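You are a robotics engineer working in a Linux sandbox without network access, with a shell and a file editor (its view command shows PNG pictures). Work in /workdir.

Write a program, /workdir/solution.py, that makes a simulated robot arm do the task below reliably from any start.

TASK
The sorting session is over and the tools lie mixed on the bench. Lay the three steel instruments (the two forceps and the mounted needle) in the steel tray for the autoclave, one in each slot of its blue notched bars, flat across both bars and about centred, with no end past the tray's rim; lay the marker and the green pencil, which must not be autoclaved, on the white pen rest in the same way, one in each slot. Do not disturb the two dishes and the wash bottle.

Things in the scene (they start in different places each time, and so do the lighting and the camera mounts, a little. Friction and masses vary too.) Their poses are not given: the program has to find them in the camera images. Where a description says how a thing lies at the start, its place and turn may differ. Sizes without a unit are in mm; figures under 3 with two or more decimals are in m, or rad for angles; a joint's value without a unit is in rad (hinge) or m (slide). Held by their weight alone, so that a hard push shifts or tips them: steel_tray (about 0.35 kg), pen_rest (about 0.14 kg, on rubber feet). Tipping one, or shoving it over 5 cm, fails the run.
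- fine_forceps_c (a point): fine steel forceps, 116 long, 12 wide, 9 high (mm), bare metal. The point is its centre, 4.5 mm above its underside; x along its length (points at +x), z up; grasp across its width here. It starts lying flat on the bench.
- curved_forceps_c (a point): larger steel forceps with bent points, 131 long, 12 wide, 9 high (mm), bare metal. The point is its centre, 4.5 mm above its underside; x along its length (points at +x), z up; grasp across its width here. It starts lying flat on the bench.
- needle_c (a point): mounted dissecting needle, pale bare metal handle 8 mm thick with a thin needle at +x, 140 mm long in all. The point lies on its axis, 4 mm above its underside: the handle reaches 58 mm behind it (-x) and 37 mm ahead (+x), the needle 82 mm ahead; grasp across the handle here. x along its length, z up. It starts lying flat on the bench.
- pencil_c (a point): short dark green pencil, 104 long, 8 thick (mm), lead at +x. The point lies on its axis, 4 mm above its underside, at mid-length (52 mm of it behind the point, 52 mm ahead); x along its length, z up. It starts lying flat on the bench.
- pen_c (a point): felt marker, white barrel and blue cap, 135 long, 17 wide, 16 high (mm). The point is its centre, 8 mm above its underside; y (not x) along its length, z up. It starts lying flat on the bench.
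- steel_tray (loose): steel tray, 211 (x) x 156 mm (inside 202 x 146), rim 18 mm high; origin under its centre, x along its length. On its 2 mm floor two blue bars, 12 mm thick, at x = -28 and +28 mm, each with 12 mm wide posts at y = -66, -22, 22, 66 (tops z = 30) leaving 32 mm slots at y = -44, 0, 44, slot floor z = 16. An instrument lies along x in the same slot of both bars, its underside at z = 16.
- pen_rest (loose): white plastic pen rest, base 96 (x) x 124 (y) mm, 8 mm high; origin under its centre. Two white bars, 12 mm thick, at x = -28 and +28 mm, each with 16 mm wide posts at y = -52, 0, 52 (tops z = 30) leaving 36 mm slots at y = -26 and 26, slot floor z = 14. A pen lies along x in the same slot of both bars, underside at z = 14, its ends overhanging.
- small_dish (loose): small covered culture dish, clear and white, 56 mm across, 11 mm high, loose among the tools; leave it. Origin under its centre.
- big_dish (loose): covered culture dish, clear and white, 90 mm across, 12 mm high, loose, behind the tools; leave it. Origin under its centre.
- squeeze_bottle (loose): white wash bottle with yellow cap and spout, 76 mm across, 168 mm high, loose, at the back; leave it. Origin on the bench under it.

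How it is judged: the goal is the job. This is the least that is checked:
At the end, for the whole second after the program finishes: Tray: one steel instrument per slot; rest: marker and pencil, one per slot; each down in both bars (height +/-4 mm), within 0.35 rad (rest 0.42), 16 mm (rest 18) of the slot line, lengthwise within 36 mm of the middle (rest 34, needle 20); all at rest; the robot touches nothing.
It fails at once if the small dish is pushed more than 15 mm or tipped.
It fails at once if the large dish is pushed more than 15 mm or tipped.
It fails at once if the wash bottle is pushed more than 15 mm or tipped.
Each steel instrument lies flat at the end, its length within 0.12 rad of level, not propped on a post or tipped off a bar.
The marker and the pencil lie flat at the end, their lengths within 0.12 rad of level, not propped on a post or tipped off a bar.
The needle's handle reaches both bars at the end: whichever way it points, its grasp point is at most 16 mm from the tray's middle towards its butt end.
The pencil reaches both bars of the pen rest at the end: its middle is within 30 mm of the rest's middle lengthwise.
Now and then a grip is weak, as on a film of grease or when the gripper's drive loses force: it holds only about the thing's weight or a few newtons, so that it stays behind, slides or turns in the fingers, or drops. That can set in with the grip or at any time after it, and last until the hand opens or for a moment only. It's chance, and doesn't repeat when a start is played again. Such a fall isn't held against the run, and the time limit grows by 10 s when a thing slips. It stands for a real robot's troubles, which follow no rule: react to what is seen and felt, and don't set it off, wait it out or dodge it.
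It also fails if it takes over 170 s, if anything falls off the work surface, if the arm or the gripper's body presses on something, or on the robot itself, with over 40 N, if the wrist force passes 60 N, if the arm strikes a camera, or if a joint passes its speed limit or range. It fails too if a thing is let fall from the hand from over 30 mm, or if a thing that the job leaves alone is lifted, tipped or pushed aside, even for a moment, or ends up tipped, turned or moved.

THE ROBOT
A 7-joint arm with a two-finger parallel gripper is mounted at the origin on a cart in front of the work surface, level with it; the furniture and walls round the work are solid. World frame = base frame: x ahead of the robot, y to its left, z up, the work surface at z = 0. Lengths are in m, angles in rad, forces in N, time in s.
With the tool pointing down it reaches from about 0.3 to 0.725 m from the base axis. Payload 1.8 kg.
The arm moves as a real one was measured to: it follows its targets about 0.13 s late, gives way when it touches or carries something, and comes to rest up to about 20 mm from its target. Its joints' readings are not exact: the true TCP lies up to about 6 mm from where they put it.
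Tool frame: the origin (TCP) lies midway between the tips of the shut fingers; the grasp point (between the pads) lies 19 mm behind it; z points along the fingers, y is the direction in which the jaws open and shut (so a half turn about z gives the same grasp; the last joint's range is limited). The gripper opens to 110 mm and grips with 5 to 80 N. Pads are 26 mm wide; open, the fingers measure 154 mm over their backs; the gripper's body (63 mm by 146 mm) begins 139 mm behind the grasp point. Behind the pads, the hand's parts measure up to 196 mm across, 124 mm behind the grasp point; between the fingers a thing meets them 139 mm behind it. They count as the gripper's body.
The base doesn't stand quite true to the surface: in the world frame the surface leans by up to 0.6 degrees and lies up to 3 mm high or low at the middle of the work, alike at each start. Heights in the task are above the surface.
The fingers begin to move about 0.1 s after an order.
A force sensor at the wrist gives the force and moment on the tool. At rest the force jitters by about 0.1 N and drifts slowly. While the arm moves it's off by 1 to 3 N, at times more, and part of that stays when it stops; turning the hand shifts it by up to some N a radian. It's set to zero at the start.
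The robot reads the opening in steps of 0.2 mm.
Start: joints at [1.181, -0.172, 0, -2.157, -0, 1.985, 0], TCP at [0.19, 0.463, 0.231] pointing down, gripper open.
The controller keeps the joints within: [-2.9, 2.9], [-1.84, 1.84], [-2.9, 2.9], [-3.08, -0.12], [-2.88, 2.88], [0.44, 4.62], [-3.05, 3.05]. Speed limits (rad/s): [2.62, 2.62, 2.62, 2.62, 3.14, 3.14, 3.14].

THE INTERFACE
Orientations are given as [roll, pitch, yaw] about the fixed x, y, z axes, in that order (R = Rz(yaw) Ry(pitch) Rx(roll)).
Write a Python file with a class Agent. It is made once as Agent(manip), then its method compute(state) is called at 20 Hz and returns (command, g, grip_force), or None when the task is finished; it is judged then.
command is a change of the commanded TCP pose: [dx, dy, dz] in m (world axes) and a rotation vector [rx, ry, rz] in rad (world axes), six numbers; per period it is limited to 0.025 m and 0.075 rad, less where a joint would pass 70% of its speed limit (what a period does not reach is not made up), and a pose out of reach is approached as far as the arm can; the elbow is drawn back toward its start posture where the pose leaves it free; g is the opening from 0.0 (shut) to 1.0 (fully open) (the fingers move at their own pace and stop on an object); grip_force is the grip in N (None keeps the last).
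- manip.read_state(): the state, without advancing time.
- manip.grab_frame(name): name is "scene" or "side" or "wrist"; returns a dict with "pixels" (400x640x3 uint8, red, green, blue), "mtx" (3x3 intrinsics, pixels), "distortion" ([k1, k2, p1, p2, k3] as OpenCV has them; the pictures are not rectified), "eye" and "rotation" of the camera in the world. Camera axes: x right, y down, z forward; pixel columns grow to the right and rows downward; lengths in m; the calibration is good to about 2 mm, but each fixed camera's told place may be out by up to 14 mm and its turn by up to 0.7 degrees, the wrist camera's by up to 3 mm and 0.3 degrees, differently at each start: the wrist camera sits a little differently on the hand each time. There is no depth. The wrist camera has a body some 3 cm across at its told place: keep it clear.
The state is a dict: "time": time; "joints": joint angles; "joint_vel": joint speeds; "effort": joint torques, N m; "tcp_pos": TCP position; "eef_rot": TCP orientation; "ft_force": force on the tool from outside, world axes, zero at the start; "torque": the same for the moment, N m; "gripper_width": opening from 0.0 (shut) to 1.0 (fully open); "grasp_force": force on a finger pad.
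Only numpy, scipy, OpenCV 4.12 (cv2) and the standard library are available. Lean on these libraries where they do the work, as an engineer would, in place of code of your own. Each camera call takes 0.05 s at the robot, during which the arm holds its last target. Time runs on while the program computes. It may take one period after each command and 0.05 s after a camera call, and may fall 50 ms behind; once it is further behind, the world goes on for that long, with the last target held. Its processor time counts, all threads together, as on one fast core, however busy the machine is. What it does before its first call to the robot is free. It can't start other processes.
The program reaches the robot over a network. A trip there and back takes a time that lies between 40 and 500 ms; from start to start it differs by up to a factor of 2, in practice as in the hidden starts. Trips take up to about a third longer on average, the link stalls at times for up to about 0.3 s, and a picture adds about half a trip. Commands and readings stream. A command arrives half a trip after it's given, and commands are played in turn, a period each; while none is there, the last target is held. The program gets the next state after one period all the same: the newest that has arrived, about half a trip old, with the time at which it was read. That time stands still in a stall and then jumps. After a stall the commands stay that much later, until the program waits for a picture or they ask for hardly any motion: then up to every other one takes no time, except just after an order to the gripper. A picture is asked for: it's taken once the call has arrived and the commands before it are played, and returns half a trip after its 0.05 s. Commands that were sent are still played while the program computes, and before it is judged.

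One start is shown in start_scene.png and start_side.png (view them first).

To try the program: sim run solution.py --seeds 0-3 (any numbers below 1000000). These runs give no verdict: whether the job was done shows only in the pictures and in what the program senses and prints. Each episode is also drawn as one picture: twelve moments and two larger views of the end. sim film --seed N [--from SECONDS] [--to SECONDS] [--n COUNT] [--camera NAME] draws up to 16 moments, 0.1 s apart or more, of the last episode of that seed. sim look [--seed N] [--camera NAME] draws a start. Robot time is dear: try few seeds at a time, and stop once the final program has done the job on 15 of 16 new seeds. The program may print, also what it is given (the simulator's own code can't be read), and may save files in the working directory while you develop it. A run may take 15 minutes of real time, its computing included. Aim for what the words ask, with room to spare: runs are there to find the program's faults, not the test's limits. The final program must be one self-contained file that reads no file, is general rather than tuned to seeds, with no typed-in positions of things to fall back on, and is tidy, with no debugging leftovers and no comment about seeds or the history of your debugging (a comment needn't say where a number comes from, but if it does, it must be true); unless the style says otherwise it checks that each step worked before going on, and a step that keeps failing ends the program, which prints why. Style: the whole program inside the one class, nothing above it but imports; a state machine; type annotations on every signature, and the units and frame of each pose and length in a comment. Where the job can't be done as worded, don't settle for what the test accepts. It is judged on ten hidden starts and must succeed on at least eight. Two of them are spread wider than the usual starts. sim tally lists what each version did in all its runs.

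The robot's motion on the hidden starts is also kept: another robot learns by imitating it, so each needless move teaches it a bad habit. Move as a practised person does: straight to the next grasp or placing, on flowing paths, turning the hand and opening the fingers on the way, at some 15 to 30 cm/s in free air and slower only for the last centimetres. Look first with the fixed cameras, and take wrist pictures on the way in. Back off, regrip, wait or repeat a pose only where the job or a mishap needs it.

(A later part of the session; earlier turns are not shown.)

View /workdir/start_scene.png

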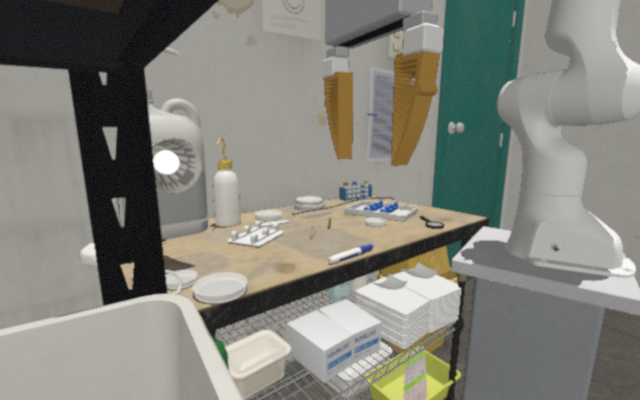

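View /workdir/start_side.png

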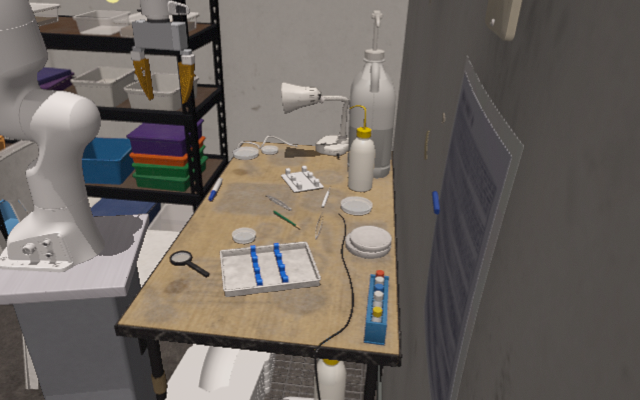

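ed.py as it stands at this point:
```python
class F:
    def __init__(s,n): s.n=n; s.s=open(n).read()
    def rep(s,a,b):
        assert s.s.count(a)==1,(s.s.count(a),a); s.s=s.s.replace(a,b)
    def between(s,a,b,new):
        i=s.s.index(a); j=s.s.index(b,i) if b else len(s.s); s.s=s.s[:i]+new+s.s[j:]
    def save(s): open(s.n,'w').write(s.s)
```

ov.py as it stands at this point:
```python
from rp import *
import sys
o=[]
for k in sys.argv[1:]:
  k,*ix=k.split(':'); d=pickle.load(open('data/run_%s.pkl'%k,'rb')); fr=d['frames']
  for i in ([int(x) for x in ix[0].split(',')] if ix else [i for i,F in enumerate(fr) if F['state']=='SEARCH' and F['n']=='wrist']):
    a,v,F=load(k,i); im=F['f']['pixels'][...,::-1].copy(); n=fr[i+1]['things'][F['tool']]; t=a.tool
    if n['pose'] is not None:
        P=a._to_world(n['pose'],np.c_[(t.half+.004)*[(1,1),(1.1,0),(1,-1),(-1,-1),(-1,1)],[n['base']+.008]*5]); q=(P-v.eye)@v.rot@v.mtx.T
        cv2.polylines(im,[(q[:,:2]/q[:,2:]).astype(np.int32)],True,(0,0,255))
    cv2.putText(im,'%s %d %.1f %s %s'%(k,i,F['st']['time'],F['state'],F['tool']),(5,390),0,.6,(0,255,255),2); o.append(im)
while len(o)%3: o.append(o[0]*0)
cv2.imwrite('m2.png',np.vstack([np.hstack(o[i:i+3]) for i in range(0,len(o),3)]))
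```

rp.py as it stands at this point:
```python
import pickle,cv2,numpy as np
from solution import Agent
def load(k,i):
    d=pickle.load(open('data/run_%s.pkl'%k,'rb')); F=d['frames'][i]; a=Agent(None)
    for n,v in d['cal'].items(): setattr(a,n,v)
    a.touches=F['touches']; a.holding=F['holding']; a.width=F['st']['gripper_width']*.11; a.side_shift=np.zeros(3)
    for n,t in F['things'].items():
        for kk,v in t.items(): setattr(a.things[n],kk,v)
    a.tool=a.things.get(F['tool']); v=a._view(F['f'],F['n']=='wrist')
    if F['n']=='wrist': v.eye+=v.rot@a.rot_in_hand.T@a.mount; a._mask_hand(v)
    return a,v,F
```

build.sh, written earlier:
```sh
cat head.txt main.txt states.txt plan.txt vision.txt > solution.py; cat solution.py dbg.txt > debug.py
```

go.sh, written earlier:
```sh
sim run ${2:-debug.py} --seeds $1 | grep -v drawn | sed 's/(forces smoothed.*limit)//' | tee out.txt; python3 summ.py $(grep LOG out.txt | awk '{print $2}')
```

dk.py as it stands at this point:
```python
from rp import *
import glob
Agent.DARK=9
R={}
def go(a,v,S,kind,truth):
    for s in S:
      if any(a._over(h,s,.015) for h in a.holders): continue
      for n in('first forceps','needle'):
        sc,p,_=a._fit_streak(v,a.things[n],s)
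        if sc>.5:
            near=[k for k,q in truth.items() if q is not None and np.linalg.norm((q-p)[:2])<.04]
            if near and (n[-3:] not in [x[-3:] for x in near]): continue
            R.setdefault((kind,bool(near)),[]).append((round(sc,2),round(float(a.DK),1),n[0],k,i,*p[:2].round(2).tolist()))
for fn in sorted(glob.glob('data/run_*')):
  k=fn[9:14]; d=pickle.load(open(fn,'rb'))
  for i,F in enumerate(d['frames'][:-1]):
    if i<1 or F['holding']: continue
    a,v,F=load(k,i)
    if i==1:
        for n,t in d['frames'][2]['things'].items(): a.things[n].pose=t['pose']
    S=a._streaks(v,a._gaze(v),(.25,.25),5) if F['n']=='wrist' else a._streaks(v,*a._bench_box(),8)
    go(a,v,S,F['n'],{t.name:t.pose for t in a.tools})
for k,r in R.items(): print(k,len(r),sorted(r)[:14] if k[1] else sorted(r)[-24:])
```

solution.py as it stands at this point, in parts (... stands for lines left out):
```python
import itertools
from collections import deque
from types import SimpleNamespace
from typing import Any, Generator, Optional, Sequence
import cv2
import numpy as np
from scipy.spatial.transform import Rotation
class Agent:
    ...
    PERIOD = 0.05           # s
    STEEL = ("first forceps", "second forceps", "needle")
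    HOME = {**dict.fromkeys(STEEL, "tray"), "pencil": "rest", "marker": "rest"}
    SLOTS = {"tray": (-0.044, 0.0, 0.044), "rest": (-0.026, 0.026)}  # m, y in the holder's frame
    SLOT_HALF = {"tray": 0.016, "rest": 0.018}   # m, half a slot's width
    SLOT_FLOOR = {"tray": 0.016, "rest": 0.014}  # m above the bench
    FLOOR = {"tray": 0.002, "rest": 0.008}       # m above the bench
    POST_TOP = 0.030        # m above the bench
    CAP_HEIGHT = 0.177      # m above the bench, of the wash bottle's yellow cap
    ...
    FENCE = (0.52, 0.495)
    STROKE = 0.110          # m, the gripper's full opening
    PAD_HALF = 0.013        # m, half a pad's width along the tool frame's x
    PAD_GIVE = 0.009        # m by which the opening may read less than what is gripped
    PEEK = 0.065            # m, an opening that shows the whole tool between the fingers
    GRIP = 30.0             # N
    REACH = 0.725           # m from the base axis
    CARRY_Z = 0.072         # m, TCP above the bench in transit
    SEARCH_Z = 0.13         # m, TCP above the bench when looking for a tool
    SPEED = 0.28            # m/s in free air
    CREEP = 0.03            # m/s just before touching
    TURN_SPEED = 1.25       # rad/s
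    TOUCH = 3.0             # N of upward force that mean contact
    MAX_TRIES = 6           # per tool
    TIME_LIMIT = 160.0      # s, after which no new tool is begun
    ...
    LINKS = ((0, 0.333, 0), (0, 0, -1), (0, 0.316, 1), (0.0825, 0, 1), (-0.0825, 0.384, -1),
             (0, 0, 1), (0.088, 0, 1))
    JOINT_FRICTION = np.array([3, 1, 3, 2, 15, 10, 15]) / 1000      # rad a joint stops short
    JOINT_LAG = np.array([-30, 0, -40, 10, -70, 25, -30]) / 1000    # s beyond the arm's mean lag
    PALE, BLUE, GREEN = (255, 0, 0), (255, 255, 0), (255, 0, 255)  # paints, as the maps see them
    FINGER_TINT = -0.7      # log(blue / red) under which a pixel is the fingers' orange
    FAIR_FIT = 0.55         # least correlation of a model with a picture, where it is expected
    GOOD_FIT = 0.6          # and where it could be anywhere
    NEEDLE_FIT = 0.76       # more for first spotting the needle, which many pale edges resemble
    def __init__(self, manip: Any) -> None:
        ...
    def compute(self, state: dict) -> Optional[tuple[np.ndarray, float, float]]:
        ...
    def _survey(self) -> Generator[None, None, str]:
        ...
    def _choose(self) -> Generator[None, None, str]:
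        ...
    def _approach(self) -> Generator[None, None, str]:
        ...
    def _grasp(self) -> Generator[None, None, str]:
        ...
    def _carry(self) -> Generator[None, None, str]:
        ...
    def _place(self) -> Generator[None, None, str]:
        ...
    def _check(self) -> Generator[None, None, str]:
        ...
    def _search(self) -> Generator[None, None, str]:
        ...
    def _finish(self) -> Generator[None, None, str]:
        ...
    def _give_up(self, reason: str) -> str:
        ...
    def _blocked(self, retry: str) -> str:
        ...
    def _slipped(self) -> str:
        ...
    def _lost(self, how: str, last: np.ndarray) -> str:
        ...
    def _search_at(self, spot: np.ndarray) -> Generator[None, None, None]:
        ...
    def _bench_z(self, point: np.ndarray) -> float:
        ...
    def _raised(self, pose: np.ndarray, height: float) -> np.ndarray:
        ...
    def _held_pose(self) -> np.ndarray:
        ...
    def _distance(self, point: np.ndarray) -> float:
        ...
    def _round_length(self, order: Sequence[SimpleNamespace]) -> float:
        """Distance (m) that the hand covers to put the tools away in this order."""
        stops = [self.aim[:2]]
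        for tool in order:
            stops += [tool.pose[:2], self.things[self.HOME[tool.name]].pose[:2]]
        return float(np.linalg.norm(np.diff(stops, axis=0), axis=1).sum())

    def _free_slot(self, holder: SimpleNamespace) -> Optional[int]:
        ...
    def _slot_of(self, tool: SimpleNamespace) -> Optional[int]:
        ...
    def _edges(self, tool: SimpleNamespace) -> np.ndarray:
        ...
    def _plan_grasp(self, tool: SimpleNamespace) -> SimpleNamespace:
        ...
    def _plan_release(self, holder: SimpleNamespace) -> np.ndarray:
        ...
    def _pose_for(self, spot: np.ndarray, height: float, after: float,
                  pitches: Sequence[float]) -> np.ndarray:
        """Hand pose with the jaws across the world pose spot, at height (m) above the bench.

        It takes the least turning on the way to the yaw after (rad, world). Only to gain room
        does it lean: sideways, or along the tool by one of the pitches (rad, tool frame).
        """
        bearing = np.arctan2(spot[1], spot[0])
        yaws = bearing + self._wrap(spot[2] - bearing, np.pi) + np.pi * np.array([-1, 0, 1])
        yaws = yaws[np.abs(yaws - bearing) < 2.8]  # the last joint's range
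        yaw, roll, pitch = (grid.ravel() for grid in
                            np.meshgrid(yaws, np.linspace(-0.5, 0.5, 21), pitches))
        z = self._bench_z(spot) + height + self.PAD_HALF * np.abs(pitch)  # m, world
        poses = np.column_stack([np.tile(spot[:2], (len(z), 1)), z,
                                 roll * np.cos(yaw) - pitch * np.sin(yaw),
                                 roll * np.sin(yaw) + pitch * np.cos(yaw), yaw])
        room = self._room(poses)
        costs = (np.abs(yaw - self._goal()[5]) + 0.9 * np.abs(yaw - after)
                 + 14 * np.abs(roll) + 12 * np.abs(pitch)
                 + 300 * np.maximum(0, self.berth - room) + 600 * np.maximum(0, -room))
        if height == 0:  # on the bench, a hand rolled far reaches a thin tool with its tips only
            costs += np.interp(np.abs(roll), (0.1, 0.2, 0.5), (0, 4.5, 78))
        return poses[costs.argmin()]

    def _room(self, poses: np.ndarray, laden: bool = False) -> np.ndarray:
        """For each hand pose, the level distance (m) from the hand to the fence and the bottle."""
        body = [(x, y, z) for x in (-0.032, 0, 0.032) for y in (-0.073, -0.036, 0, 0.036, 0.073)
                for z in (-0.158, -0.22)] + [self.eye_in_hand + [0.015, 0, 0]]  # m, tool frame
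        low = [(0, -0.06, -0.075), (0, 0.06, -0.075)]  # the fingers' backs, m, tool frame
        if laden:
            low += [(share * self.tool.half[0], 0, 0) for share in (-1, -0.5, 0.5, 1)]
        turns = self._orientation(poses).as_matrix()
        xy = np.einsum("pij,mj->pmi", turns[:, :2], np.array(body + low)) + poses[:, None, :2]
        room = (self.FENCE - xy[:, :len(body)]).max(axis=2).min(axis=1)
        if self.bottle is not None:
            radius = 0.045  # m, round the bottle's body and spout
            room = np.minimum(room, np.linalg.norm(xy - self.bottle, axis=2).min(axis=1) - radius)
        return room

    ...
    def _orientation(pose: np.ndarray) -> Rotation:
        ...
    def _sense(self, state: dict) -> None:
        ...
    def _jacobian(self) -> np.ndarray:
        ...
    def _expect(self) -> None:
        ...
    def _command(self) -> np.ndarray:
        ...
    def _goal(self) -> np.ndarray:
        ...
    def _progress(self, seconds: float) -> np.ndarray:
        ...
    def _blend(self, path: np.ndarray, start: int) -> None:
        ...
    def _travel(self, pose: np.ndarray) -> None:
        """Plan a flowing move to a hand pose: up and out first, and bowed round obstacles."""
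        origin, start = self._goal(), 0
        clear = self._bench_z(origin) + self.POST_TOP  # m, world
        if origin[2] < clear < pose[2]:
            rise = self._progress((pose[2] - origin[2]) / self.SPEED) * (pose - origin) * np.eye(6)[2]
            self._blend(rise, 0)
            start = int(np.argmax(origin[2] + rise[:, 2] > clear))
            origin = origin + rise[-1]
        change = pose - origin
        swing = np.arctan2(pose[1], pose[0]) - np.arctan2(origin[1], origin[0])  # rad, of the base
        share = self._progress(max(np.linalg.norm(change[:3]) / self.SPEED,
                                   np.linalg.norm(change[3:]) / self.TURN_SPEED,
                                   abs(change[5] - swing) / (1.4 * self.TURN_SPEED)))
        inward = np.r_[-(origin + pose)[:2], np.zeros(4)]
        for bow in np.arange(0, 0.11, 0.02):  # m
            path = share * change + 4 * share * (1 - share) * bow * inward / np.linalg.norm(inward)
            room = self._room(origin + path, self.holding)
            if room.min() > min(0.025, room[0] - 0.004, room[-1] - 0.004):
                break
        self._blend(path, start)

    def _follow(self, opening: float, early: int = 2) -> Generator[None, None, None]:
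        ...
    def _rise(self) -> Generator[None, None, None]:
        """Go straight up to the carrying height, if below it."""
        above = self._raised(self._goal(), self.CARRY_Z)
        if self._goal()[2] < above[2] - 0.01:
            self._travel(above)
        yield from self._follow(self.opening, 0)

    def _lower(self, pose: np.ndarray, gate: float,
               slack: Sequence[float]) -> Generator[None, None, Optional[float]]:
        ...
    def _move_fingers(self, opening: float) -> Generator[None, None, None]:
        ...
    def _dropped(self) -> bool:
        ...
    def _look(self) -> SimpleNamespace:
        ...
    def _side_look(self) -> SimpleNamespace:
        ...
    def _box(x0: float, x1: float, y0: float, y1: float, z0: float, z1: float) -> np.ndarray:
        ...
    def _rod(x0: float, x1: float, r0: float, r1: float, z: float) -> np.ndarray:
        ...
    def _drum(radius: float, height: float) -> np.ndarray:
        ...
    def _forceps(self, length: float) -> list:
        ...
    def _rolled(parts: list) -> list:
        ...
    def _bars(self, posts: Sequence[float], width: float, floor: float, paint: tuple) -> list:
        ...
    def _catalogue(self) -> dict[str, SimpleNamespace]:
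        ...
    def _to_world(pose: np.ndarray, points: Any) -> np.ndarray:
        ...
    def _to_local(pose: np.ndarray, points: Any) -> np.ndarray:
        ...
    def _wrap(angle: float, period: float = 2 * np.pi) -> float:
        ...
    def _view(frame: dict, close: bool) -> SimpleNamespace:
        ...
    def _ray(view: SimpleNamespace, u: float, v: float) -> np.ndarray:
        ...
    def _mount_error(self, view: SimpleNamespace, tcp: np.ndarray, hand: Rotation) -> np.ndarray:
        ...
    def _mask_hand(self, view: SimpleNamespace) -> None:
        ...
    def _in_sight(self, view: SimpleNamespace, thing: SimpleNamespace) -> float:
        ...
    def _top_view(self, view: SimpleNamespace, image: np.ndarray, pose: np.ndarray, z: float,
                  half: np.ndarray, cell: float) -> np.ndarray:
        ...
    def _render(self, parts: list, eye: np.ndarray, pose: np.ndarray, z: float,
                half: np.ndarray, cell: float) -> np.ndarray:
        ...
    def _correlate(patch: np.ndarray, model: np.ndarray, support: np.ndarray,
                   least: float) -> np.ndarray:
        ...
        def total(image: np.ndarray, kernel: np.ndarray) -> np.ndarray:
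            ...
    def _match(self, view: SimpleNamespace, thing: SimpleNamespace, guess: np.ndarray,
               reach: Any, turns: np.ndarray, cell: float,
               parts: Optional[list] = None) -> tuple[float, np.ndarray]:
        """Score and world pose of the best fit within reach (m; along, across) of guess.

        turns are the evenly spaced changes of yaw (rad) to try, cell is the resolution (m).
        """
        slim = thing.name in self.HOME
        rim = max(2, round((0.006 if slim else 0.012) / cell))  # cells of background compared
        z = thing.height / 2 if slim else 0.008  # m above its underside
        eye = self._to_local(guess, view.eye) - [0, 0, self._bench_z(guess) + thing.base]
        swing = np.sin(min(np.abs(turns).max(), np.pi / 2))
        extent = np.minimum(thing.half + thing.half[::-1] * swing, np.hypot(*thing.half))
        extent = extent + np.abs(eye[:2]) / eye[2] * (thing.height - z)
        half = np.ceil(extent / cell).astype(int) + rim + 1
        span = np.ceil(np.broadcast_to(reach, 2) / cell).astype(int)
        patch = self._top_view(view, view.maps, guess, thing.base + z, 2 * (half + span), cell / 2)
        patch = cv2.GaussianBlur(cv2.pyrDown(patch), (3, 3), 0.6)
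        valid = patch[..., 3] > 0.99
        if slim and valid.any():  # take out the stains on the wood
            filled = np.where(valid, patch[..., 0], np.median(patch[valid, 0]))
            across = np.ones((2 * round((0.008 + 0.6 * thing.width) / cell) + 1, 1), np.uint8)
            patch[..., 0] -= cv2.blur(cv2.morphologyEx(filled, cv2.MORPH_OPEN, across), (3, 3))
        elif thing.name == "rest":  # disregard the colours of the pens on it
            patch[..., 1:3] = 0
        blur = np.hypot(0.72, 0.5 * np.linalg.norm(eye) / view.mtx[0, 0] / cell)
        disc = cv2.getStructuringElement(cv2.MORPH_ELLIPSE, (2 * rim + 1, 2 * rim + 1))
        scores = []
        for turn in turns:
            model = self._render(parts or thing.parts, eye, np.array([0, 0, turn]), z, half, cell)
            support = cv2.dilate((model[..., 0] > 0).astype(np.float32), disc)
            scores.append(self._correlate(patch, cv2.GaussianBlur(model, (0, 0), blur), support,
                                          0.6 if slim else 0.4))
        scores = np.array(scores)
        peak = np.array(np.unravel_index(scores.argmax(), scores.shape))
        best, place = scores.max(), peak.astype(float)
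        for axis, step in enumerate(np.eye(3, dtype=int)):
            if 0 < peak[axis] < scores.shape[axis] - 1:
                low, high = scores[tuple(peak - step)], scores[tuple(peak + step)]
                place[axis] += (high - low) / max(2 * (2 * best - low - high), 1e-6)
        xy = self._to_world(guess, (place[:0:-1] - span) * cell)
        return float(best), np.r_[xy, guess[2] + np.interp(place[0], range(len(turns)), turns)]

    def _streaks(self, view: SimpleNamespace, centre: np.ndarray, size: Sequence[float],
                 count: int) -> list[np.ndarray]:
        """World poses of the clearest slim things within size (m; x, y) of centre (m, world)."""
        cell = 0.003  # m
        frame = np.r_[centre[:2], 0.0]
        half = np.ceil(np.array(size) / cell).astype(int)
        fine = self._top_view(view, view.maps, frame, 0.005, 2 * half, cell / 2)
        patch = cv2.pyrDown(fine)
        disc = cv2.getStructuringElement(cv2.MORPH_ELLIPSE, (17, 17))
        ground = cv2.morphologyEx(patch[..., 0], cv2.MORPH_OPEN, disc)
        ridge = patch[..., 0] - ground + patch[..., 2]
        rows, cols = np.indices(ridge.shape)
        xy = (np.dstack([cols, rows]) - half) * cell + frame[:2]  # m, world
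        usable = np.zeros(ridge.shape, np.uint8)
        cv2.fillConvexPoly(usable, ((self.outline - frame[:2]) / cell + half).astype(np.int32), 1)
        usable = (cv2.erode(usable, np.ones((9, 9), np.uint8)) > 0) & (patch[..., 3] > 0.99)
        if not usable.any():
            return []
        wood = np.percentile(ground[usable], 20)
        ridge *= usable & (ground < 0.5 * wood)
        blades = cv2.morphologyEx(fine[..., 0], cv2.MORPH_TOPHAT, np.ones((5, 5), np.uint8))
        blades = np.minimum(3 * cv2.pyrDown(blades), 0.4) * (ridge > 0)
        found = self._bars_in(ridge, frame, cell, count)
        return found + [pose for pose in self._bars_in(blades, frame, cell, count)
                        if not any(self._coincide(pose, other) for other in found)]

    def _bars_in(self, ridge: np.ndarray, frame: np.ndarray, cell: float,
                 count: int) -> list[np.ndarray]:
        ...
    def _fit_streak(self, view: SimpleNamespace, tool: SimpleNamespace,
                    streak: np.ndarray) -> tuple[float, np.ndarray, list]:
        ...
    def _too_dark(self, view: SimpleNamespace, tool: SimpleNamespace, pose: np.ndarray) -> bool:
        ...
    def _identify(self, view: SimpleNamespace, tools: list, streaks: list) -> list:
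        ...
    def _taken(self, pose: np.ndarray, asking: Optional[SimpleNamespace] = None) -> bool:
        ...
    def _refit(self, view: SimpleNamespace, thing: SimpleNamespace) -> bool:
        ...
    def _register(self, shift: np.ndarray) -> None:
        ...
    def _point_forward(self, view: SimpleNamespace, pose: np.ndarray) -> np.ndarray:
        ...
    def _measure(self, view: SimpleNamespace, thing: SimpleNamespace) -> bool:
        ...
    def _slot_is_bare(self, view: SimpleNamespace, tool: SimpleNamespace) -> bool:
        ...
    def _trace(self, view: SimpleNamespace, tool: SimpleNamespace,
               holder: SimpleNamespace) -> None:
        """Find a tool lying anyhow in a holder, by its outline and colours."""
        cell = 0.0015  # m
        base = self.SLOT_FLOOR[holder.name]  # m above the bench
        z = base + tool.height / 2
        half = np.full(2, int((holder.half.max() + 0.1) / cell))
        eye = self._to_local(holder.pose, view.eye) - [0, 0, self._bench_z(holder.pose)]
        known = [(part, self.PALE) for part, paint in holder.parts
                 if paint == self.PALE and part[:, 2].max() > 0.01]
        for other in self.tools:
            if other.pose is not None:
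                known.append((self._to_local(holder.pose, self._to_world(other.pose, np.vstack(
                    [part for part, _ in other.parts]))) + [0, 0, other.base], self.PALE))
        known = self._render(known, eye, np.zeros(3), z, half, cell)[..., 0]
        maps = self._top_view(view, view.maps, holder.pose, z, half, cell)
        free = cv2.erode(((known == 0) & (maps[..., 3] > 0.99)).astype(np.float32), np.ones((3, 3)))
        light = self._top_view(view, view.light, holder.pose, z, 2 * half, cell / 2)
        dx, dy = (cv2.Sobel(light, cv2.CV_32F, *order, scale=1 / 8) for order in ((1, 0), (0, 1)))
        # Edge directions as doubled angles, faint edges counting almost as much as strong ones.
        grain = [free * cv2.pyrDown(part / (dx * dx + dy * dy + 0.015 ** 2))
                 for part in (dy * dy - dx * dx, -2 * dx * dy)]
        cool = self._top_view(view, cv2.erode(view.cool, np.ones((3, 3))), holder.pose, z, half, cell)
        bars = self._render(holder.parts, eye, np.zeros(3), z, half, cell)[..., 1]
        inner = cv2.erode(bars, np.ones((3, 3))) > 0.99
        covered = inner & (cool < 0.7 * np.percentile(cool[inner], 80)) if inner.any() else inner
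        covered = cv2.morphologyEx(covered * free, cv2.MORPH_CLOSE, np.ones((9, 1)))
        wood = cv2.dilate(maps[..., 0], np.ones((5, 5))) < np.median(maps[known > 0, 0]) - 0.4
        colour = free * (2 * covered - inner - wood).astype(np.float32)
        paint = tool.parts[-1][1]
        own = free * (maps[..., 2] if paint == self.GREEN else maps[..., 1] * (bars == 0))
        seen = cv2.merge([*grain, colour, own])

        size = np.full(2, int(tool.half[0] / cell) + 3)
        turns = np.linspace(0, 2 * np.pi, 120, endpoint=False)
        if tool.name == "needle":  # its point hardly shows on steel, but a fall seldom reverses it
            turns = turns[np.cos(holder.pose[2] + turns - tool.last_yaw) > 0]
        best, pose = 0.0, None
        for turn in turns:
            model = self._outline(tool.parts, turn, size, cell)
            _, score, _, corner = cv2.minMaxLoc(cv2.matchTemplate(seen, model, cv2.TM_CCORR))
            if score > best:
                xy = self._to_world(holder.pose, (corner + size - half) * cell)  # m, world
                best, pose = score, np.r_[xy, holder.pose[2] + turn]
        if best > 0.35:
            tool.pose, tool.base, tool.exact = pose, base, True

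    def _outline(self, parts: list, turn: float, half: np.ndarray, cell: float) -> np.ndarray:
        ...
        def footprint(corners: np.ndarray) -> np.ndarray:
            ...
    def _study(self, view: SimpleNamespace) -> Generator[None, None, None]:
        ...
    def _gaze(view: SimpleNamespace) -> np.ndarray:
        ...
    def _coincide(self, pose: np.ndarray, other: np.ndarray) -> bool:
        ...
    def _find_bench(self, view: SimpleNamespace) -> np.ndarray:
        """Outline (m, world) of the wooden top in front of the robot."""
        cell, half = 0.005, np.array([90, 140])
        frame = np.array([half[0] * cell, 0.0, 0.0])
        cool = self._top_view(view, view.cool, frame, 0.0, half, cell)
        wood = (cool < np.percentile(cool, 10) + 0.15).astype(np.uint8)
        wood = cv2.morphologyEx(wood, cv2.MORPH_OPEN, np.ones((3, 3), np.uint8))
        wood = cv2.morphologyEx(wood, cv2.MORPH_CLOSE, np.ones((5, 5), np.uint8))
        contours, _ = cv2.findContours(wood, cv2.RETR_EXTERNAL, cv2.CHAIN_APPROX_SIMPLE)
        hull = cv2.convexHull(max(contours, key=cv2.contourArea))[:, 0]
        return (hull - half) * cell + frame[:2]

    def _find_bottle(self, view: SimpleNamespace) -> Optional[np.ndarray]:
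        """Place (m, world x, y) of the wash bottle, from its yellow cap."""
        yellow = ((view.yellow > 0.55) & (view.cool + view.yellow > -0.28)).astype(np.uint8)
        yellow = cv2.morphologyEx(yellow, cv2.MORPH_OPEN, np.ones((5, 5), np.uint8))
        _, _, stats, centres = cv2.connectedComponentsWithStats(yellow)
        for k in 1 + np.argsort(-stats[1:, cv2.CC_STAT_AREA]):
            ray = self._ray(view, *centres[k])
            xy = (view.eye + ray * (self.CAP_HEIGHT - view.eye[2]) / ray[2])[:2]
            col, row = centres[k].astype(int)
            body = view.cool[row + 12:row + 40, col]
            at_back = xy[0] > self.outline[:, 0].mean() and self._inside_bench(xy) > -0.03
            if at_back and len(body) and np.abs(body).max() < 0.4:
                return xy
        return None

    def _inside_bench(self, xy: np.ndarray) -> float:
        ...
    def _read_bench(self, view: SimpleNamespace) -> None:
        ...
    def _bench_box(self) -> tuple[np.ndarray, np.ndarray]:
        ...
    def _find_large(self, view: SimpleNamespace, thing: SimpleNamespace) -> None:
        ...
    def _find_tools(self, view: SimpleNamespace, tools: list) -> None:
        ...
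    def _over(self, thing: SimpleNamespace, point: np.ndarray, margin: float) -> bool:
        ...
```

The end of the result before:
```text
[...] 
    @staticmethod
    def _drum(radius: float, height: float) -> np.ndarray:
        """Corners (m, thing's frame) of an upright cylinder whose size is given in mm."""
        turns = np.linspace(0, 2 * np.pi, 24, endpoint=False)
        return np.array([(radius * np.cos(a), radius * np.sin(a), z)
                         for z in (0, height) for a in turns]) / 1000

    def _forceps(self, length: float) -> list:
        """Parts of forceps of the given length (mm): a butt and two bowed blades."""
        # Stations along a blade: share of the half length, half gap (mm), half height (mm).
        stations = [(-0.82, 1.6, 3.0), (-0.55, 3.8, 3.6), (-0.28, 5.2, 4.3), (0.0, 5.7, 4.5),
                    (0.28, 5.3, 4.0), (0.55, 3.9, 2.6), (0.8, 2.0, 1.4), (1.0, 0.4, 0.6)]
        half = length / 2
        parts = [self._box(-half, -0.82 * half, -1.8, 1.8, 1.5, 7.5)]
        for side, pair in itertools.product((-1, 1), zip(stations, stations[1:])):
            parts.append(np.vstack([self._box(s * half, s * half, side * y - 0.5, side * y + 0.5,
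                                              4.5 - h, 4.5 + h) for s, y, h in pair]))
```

```bash
cd /workdir; python3 - <<'E'
from ed import F
f=F('plan.txt')
f.rep('''            rise = self._progress((pose[2] - origin[2]) / self.SPEED) * (pose - origin) * np.eye(6)[2]
''','''            lift = pose[2] - origin[2]  # m
            rise = self._progress(lift / self.SPEED) * [0, 0, lift, 0, 0, 0]
''')
f.rep('''            if push > self.TOUCH * (1 if high < 0.012 else 2) \\
                    or (not self.holding and high < 0.003 and self.squeeze > 0.8):
                break
''','''            felt = push > self.TOUCH * (1 if high < 0.012 else 2) \\
                or (not self.holding and high < 0.003 and self.squeeze > 0.8)
            if felt and np.linalg.norm(self.hand[:2] - pose[:2]) < 0.025:
                break
''')
f.rep("(0, -0.06, -0.075), (0, 0.06, -0.075)","(0, -0.065, -0.075), (0, 0.065, -0.075)")
f.rep("origin, start = self._goal(), 0","origin, start = self._goal(), 0  # hand pose; periods")
f.rep("        change = pose - origin\n","        change = pose - origin  # of the hand pose\n")
f.rep("        stops = [self.aim[:2]]","        stops = [self.aim[:2]]  # m, world")
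f.rep("        room = self._room(poses)\n","        room = self._room(poses)  # m\n")
f.rep("        xy = np.einsum","        # Each of those points for each pose: m, world x, y.\n        xy = np.einsum")
f.rep("above = self._raised(self._goal(), self.CARRY_Z)","above = self._raised(self._goal(), self.CARRY_Z)  # hand pose")
f.save()
f=F('vision.txt')
f.rep('''        cool = self._top_view(view, cv2.erode(view.cool, np.ones((3, 3))), holder.pose, z, half, cell)
''','''        # A gap in a blue bar speaks for the tool; unbroken blue and bare wood speak against it.
        cool = cv2.erode(view.cool, np.ones((3, 3)))
        cool = self._top_view(view, cool, holder.pose, z, half, cell)
''')
f.rep("        z = base + tool.height / 2\n","        z = base + tool.height / 2           # m above the bench\n")
f.rep("        eye = self._to_local(holder.pose, view.eye)","        # The camera's place, and the parts whose edges are not the tool's: m, holder's frame.\n        eye = self._to_local(holder.pose, view.eye)")
f.rep("        eye = self._to_local(guess, view.eye)","        # The camera's place and the model's half size: m, in the frame at guess.\n        eye = self._to_local(guess, view.eye)")
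f.rep("        frame = np.r_[centre[:2], 0.0]\n","        frame = np.r_[centre[:2], 0.0]  # world pose of the top view\n")
f.rep("        frame = np.array([half[0] * cell, 0.0, 0.0])\n","        frame = np.array([half[0] * cell, 0.0, 0.0])  # world pose of the top view\n")
f.rep("cell, half = 0.005, np.array([90, 140])","cell, half = 0.005, np.array([90, 140])  # m; cells")
f.rep("""        rows, cols = np.indices(ridge.shape)
        xy = (np.dstack([cols, rows]) - half) * cell + frame[:2]  # m, world
""","")
f.rep("        blades = cv2.morphologyEx","        # Forceps seen along their length are two hairlines, which get a finer pass of their own.\n        blades = cv2.morphologyEx")
f.rep("/ ray[2])[:2]\n","/ ray[2])[:2]  # m, world\n")
f.save()
E
sh build.sh; awk 'length>100{print FNR": "$0}' solution.py; sh go.sh 12-14 drop.py; python3 ov.py $(grep LOG out.txt | awk '{print $2}')
```

View /workdir/m.png

View /workdir/m2.png

```text
seed 12: ran (59.38 s, 5.74 s of it while the program computed)
  peaks : {'wrist_N': 9.12, 'joint_speed': 0.44}
  printed:
      [harness drop] marker 0.05
    7.2 s: the marker slipped out; looking for it.
    8.1 s: the marker lies well in a slot.
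      [harness drop] pencil 0.012
    14.0 s: the pencil slipped out; looking for it.
    14.8 s: the pencil lies well in a slot.
      [harness drop] second forceps 0.08
    21.6 s: the second forceps slipped out; looking for it.
      [harness drop] needle 0.003
    43.7 s: the needle slipped out; looking for it.
    44.6 s: the needle lies well in a slot.
      [harness drop] first forceps 0.012
    50.4 s: the first forceps slipped out; looking for it.
    All five tools lie in their slots.
    LOG 86425
seed 13: stopped at 53.73 s: the force at the wrist passed 60 N (53.73 s, 3.11 s of it while the program computed)
  peaks : {'wrist_N': 61.0, 'joint_speed': 0.55}
  printed:
      [harness drop] pencil 0.14
    7.1 s: the pencil slipped out; looking for it.
      [harness drop] marker 0.03
    27.1 s: the marker slipped out; looking for it.
      [harness drop] second forceps 0.012
    48.6 s: the second forceps slipped out; looking for it.
seed 14: stopped at 29.53 s: the force at the wrist passed 60 N (29.53 s, 3.18 s of it while the program computed)
  peaks : {'wrist_N': 61.08, 'joint_speed': 0.45}
  printed:
    5.7 s: the needle stayed behind; taking it again.
    9.1 s: the needle stayed behind; taking it again.
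      [harness drop] needle 0.03
    15.1 s: the needle slipped out; looking for it.
    17.7 s: the needle lies well in a slot.
      [harness drop] first forceps 0.05
    24.1 s: the first forceps slipped out; looking for it.
3 run
== 86425
mar:0.95 fir:0.91 res:0.88 sma:0.97 res:0.92 pen:0.98 nee:0.97 res:0.91 res:0.91 res:0.91 sec:0.80 tra:0.97 tra:0.97 sec:0.80 tra:0.97 nee:0.97 tra:0.96 fir:0.80 tra:0.96 tra:0.96 tra:0.96 tra:0.97
3.2[-1.9 -5.1] 53.5[-7.7 0.3] -1.4[0.6 0.2] 48.4[-6.1 2.5] -0.5[ 1.2 -0.6] 51.5[4.2 1.2] -0.6[0.2 0. ] -0.5[-0.5 -2. ] 0.0[-0.6 -1.2] -0.7[-1.4 0.8] -0.6[-2.1 -0.8] 17.4[-1.9 -6.1] -0.6[1.1 0. ] 44.2[ 0.7 -4.2] 0.2[-0.2 -1.4] -14.3[0.7 0.6]
```

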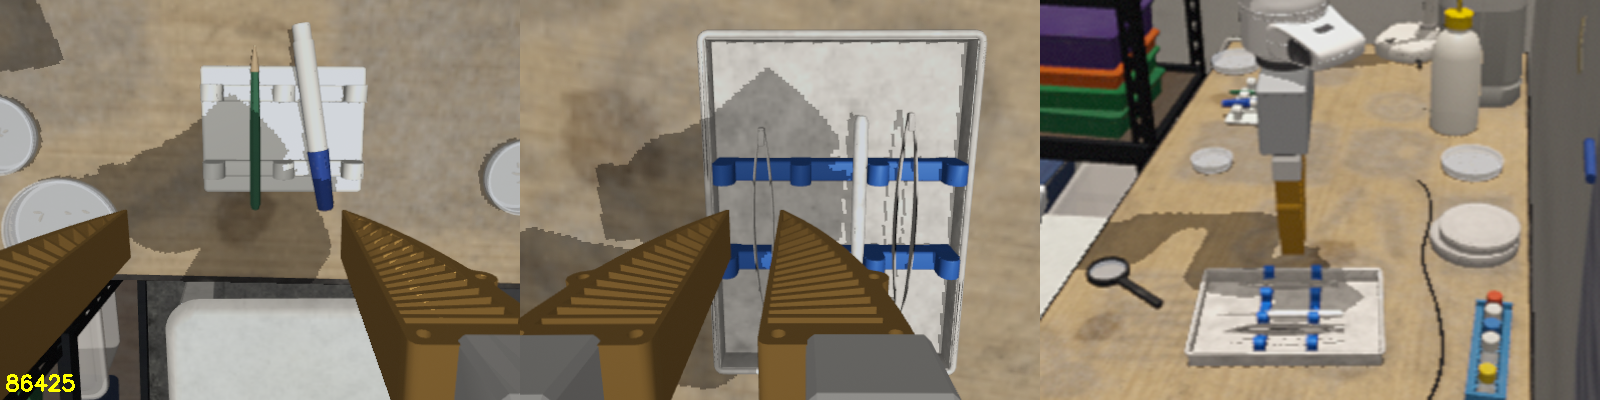

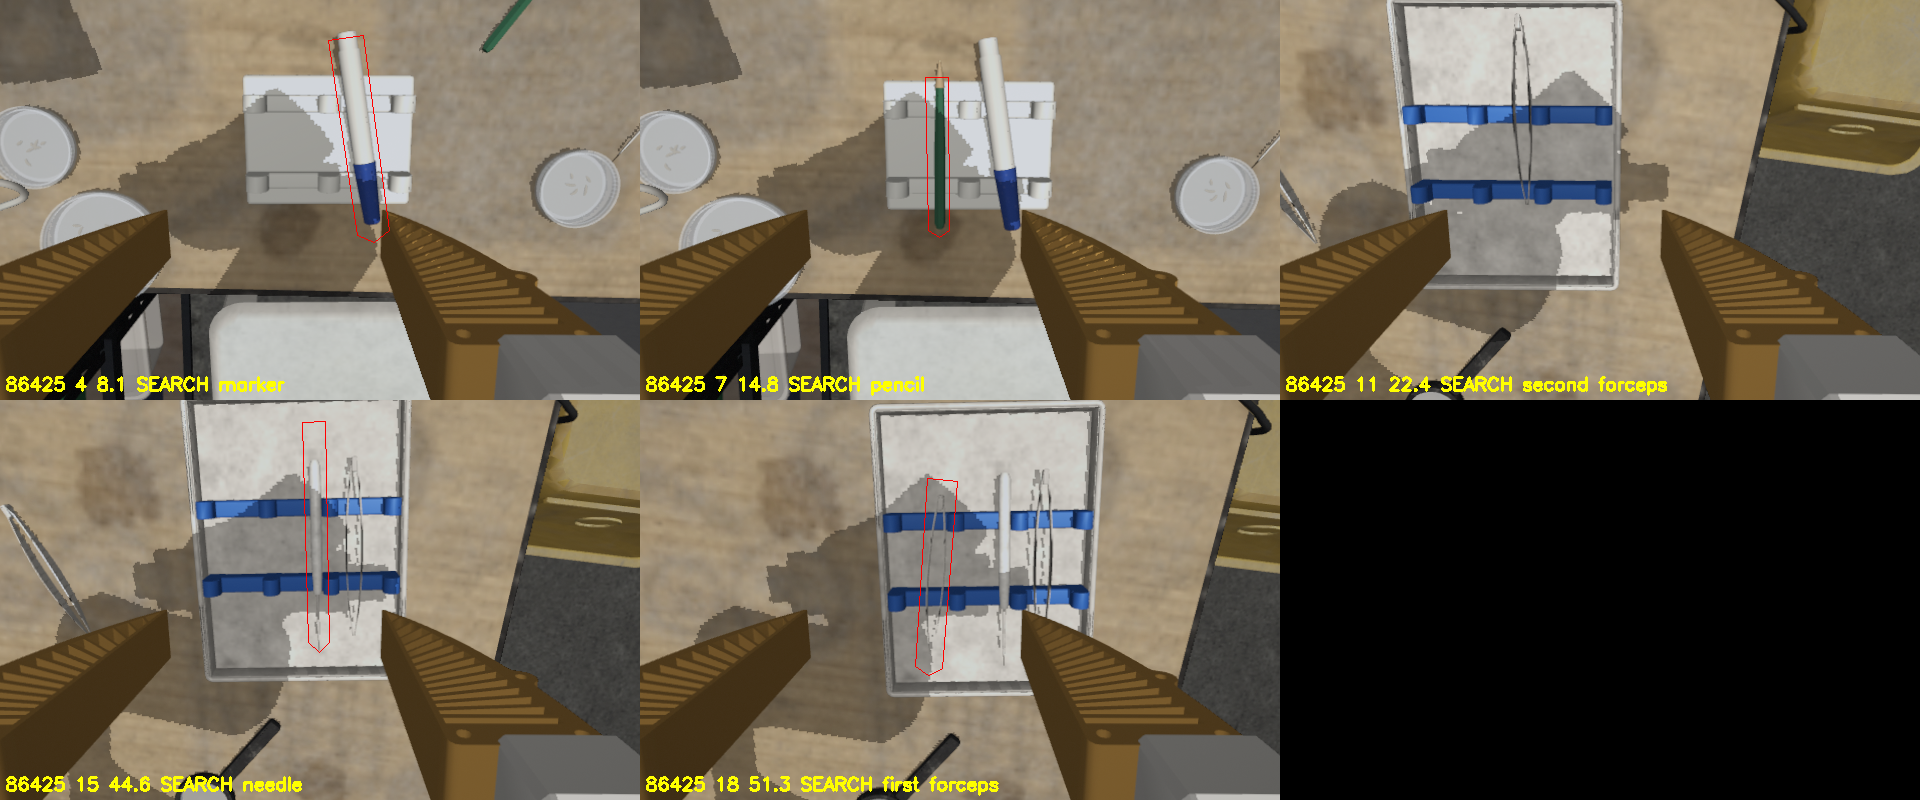

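```bash
cd /workdir; sim film --seed 13 --from 49.5 --to 53.7 --n 9 --camera wrist; sim film --seed 14 --from 25 --to 29.5 --n 9 --camera wrist; ls -t pics | head -2 | xargs -I{} echo pics/{} | xargs python3 -c "
import sys,cv2,numpy as np
cv2.imwrite('m2.png',np.vstack([cv2.imread(f) for f in sys.argv[:0:-1]]))"
```

View /workdir/m2.png

```text
picture: /workdir/pics/part_2_13.png
picture: /workdir/pics/part_3_14.png
```

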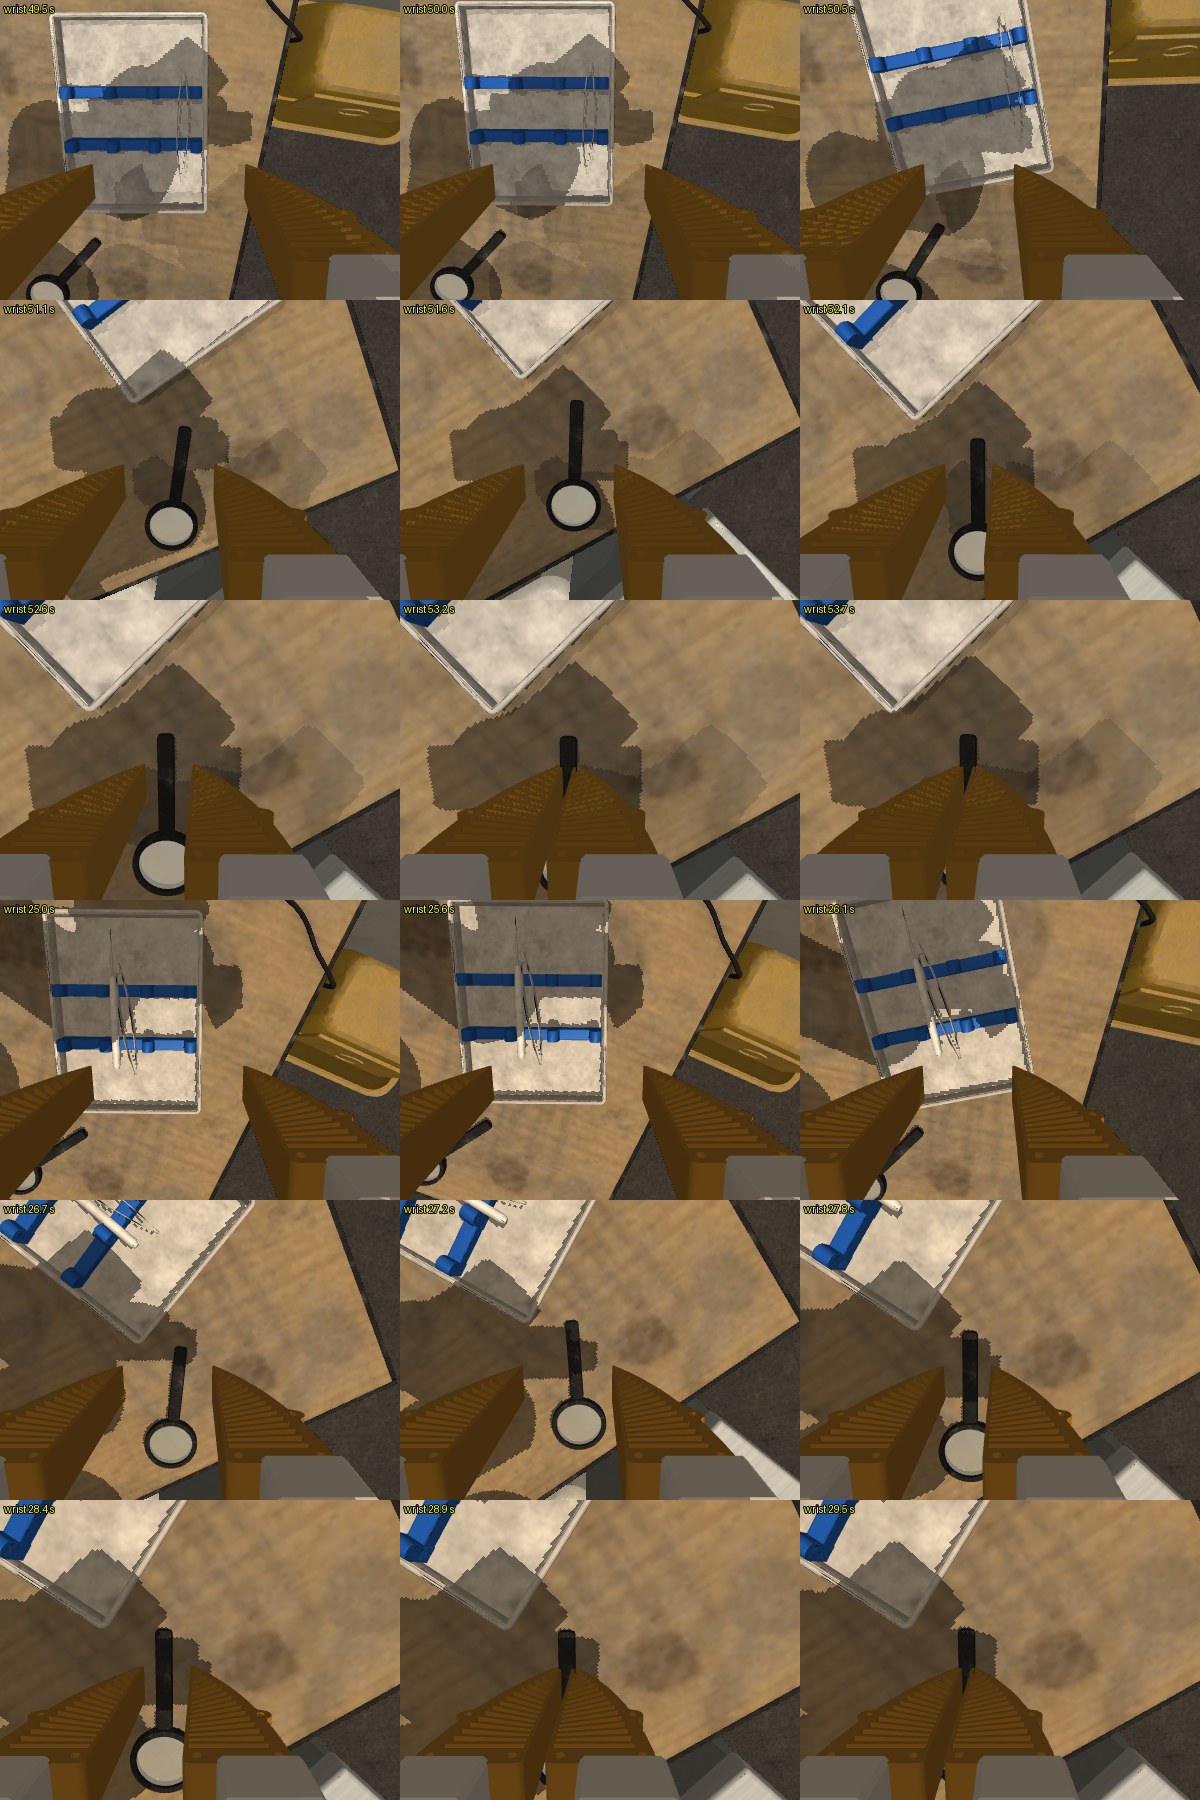

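```bash
cd /workdir; cat > dk.py <<'E'
from rp import *
import glob
Agent._too_dark=lambda *a:False
R={}
def feat(a,v,p):
    h=np.array([40,14]); L=a._top_view(v,v.light,p,.004,h,.001); C=a._top_view(v,v.cool,p,.004,h,.001)
    own=np.take_along_axis(L[6:-6],C[6:-6].argmax(0)[None],0)[0]
    return round(float(np.percentile(np.minimum(L[0],L[-1])-own,50)),2),round(float(np.percentile(v.light[::8,::8],85)-np.median(own)),2)
for fn in sorted(glob.glob('data/run_*')):
  k=fn[9:14]; d=pickle.load(open(fn,'rb'))
  for i,F in enumerate(d['frames']):
    if i<1: continue
    a,v,F=load(k,i)
    if i==1:
        for n,t in d['frames'][2]['things'].items(): a.things[n].pose=t['pose']
    S=a._streaks(v,a._gaze(v),(.25,.25),5) if F['n']=='wrist' else a._streaks(v,*a._bench_box(),8)
    t=a.things['first forceps']; t.variants=t.variants+[a._rolled(t.variants[1])]
    for s in S:
      if any(a._over(h,s,.0) for h in a.holders): continue
      for n in('first forceps','needle'):
        sc,p,parts=a._fit_streak(v,a.things[n],s)
        if sc>(.6 if n[0]=='f' else .74):
            near=[t.name for t in a.tools if t.pose is not None and np.linalg.norm((t.pose-p)[:2])<.05]
            if near and near[0] not in a.STEEL: continue
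            f=feat(a,v,p); R.setdefault((F['n'],bool(near)),[]).append((round(sum(f),2),*f,round(sc,2),n[0]+'R'*(parts is t.variants[2]),k,i,*p[:2].round(2).tolist()))
for k,r in R.items():
    print(k,len(r))
    for x in (sorted(r)[-5:] if k[1] else sorted(r)[:28 if k[0]=='wrist' else 14]): print('  ',*x)
E
python3 dk.py & cat > tr.py <<'E'
import rp,glob,pickle,numpy as np
g={}; exec(open('solution.py').read().replace("        if best > 0.35:","        self.best=best\n        if best > 0.35:"),g); rp.Agent=g['Agent']
T=[];N=[]
for fn in sorted(glob.glob('data/run_*')):
  k=fn[9:14]; d=pickle.load(open(fn,'rb'))
  for i,F in enumerate(d['frames']):
    if F['state']!='SEARCH' or F['n']!='wrist': continue
    for n in rp.Agent.HOME:
      a,v,F=rp.load(k,i); t=a.things[n]; h=a.things[a.HOME[n]]
      if a._in_sight(v,h)<.6: continue
      a._measure(v,h)
      if t is not a.tool: a.tool.last_yaw=0; a._trace(v,a.tool,h)
      p=t.pose; t.pose=None; t.last_yaw=0 if p is None else p[2]; a._trace(v,t,h)
      if t is a.tool: print('lost',k,i,n,round(a.best,2))
      else: (T if t.slot is not None else N).append((round(a.best,2),n[:3]))
print('present',sorted(T)); print('absent',sorted(N))
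E
python3 tr.py > tr.out; wait; cat tr.out
```

```text
('side', True) 66
   0.2 0.09 0.11 0.7 f 31576 1 0.53 0.13
   0.27 0.11 0.16 0.91 f 42273 1 0.66 0.13
   0.31 0.14 0.17 0.8 f 14365 1 0.65 0.25
   0.41 0.18 0.23 0.92 f 31576 1 0.57 0.06
   0.45 0.21 0.24 0.93 n 31576 1 0.58 0.06
('side', False) 87
   0.06 -0.07 0.13 0.93 f 31977 16 0.45 0.2
   0.29 0.12 0.17 0.67 fR 42273 1 0.67 -0.3
   0.34 -0.05 0.39 0.83 f 14365 11 0.64 0.21
   0.39 0.18 0.21 0.68 f 93729 1 0.49 0.19
   0.8 0.03 0.77 0.66 fR 51436 13 0.3 -0.11
   0.81 0.03 0.78 0.8 n 51436 13 0.31 -0.12
   0.9 -0.0 0.9 0.75 fR 14365 14 0.3 -0.15
   0.9 0.03 0.87 0.82 n 14365 14 0.31 -0.15
   0.9 0.05 0.85 0.65 fR 22140 13 0.3 -0.13
   0.91 0.1 0.81 0.7 fR 42273 11 0.3 -0.15
   0.93 0.07 0.86 0.77 n 22140 13 0.31 -0.14
   0.97 0.11 0.86 0.84 n 14365 11 0.31 -0.15
   0.99 0.12 0.87 0.75 fR 14365 11 0.3 -0.14
   1.0 -0.09 1.09 0.72 fR 79932 11 0.31 -0.16
('wrist', True) 157
   0.96 0.18 0.78 0.88 f 31576 7 0.54 0.11
   1.17 0.53 0.64 0.93 f 93729 7 0.5 0.18
   3.48 0.0 3.48 0.61 f 22140 10 0.53 0.01
   3.79 -0.46 4.25 0.67 fR 41085 3 0.59 0.24
   5.17 0.0 5.17 0.6 f 36534 6 0.52 0.01
('wrist', False) 79
   -2.57 -3.84 1.27 0.63 f 42273 4 0.65 -0.1
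   -2.56 -3.83 1.27 0.69 f 42273 4 0.65 -0.08
   -2.51 -3.81 1.3 0.71 fR 42273 4 0.64 -0.2
   -2.49 -3.8 1.31 0.76 n 42273 4 0.64 -0.2
   -0.91 -0.53 -0.38 0.93 fR 36534 2 0.4 0.31
   -0.91 -0.53 -0.38 0.96 n 36534 2 0.4 0.31
   -0.5 -0.41 -0.09 0.76 n 31977 11 0.53 0.32
   -0.44 -0.55 0.11 0.82 n 31977 10 0.54 0.32
   -0.33 -0.46 0.13 0.66 fR 31977 10 0.54 0.32
   -0.16 -0.21 0.05 0.75 f 31977 15 0.45 0.2
   -0.15 -0.19 0.04 0.73 f 14365 10 0.66 0.26
   -0.15 -0.19 0.04 0.89 f 31977 21 0.53 0.24
   -0.15 -0.17 0.02 0.75 f 14365 10 0.66 0.27
   -0.12 -0.21 0.09 0.85 f 93729 2 0.5 0.17
   -0.11 -0.21 0.1 0.9 f 31977 20 0.53 0.24
   -0.11 -0.21 0.1 0.9 f 31977 20 0.53 0.24
   0.1 0.03 0.07 0.8 f 65634 2 0.61 0.18
   0.11 0.03 0.08 0.8 f 65634 2 0.61 0.18
   0.26 0.1 0.16 0.76 f 65634 8 0.61 0.18
   0.28 0.11 0.17 0.78 f 65634 8 0.61 0.18
   0.69 0.23 0.46 0.85 f 86425 2 0.65 0.21
   0.87 -0.01 0.88 0.73 fR 42273 2 0.31 0.34
   1.21 0.02 1.19 0.64 fR 36534 6 0.68 0.07
   1.42 0.53 0.89 0.66 f 80481 6 0.67 0.04
   1.69 0.79 0.9 0.72 f 80481 6 0.67 0.02
   1.85 0.21 1.64 0.73 fR 41085 9 0.32 -0.13
   1.99 0.97 1.02 0.64 f 14365 5 0.64 -0.12
   2.11 0.99 1.12 0.66 fR 80481 6 0.64 -0.11
lost 31576 4 needle 0.82
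lost 31576 8 first forceps 0.54
lost 31576 12 pencil 0.8
lost 31576 15 marker 0.81
lost 31576 22 second forceps 0.6
lost 31977 4 marker 0.96
lost 31977 11 needle 0.51
lost 31977 18 second forceps 0.67
lost 31977 21 first forceps 0.31
lost 31977 26 pencil 0.72
lost 86425 4 marker 0.65
lost 86425 7 pencil 0.71
lost 86425 11 second forceps 0.83
lost 86425 15 needle 0.7
lost 86425 18 first forceps 0.59
present [(0.55, 'fir'), (0.65, 'mar'), (0.67, 'sec'), (0.7, 'nee'), (0.72, 'mar'), (0.72, 'nee'), (0.72, 'sec'), (0.76, 'nee'), (0.76, 'nee'), (0.78, 'nee'), (0.79, 'sec'), (0.83, 'pen')]
absent [(0.23, 'sec'), (0.24, 'mar'), (0.29, 'fir'), (0.29, 'sec'), (0.3, 'fir'), (0.3, 'fir'), (0.35, 'fir'), (0.35, 'pen'), (0.4, 'pen'), (0.42, 'nee'), (0.42, 'sec'), (0.43, 'fir')]
```

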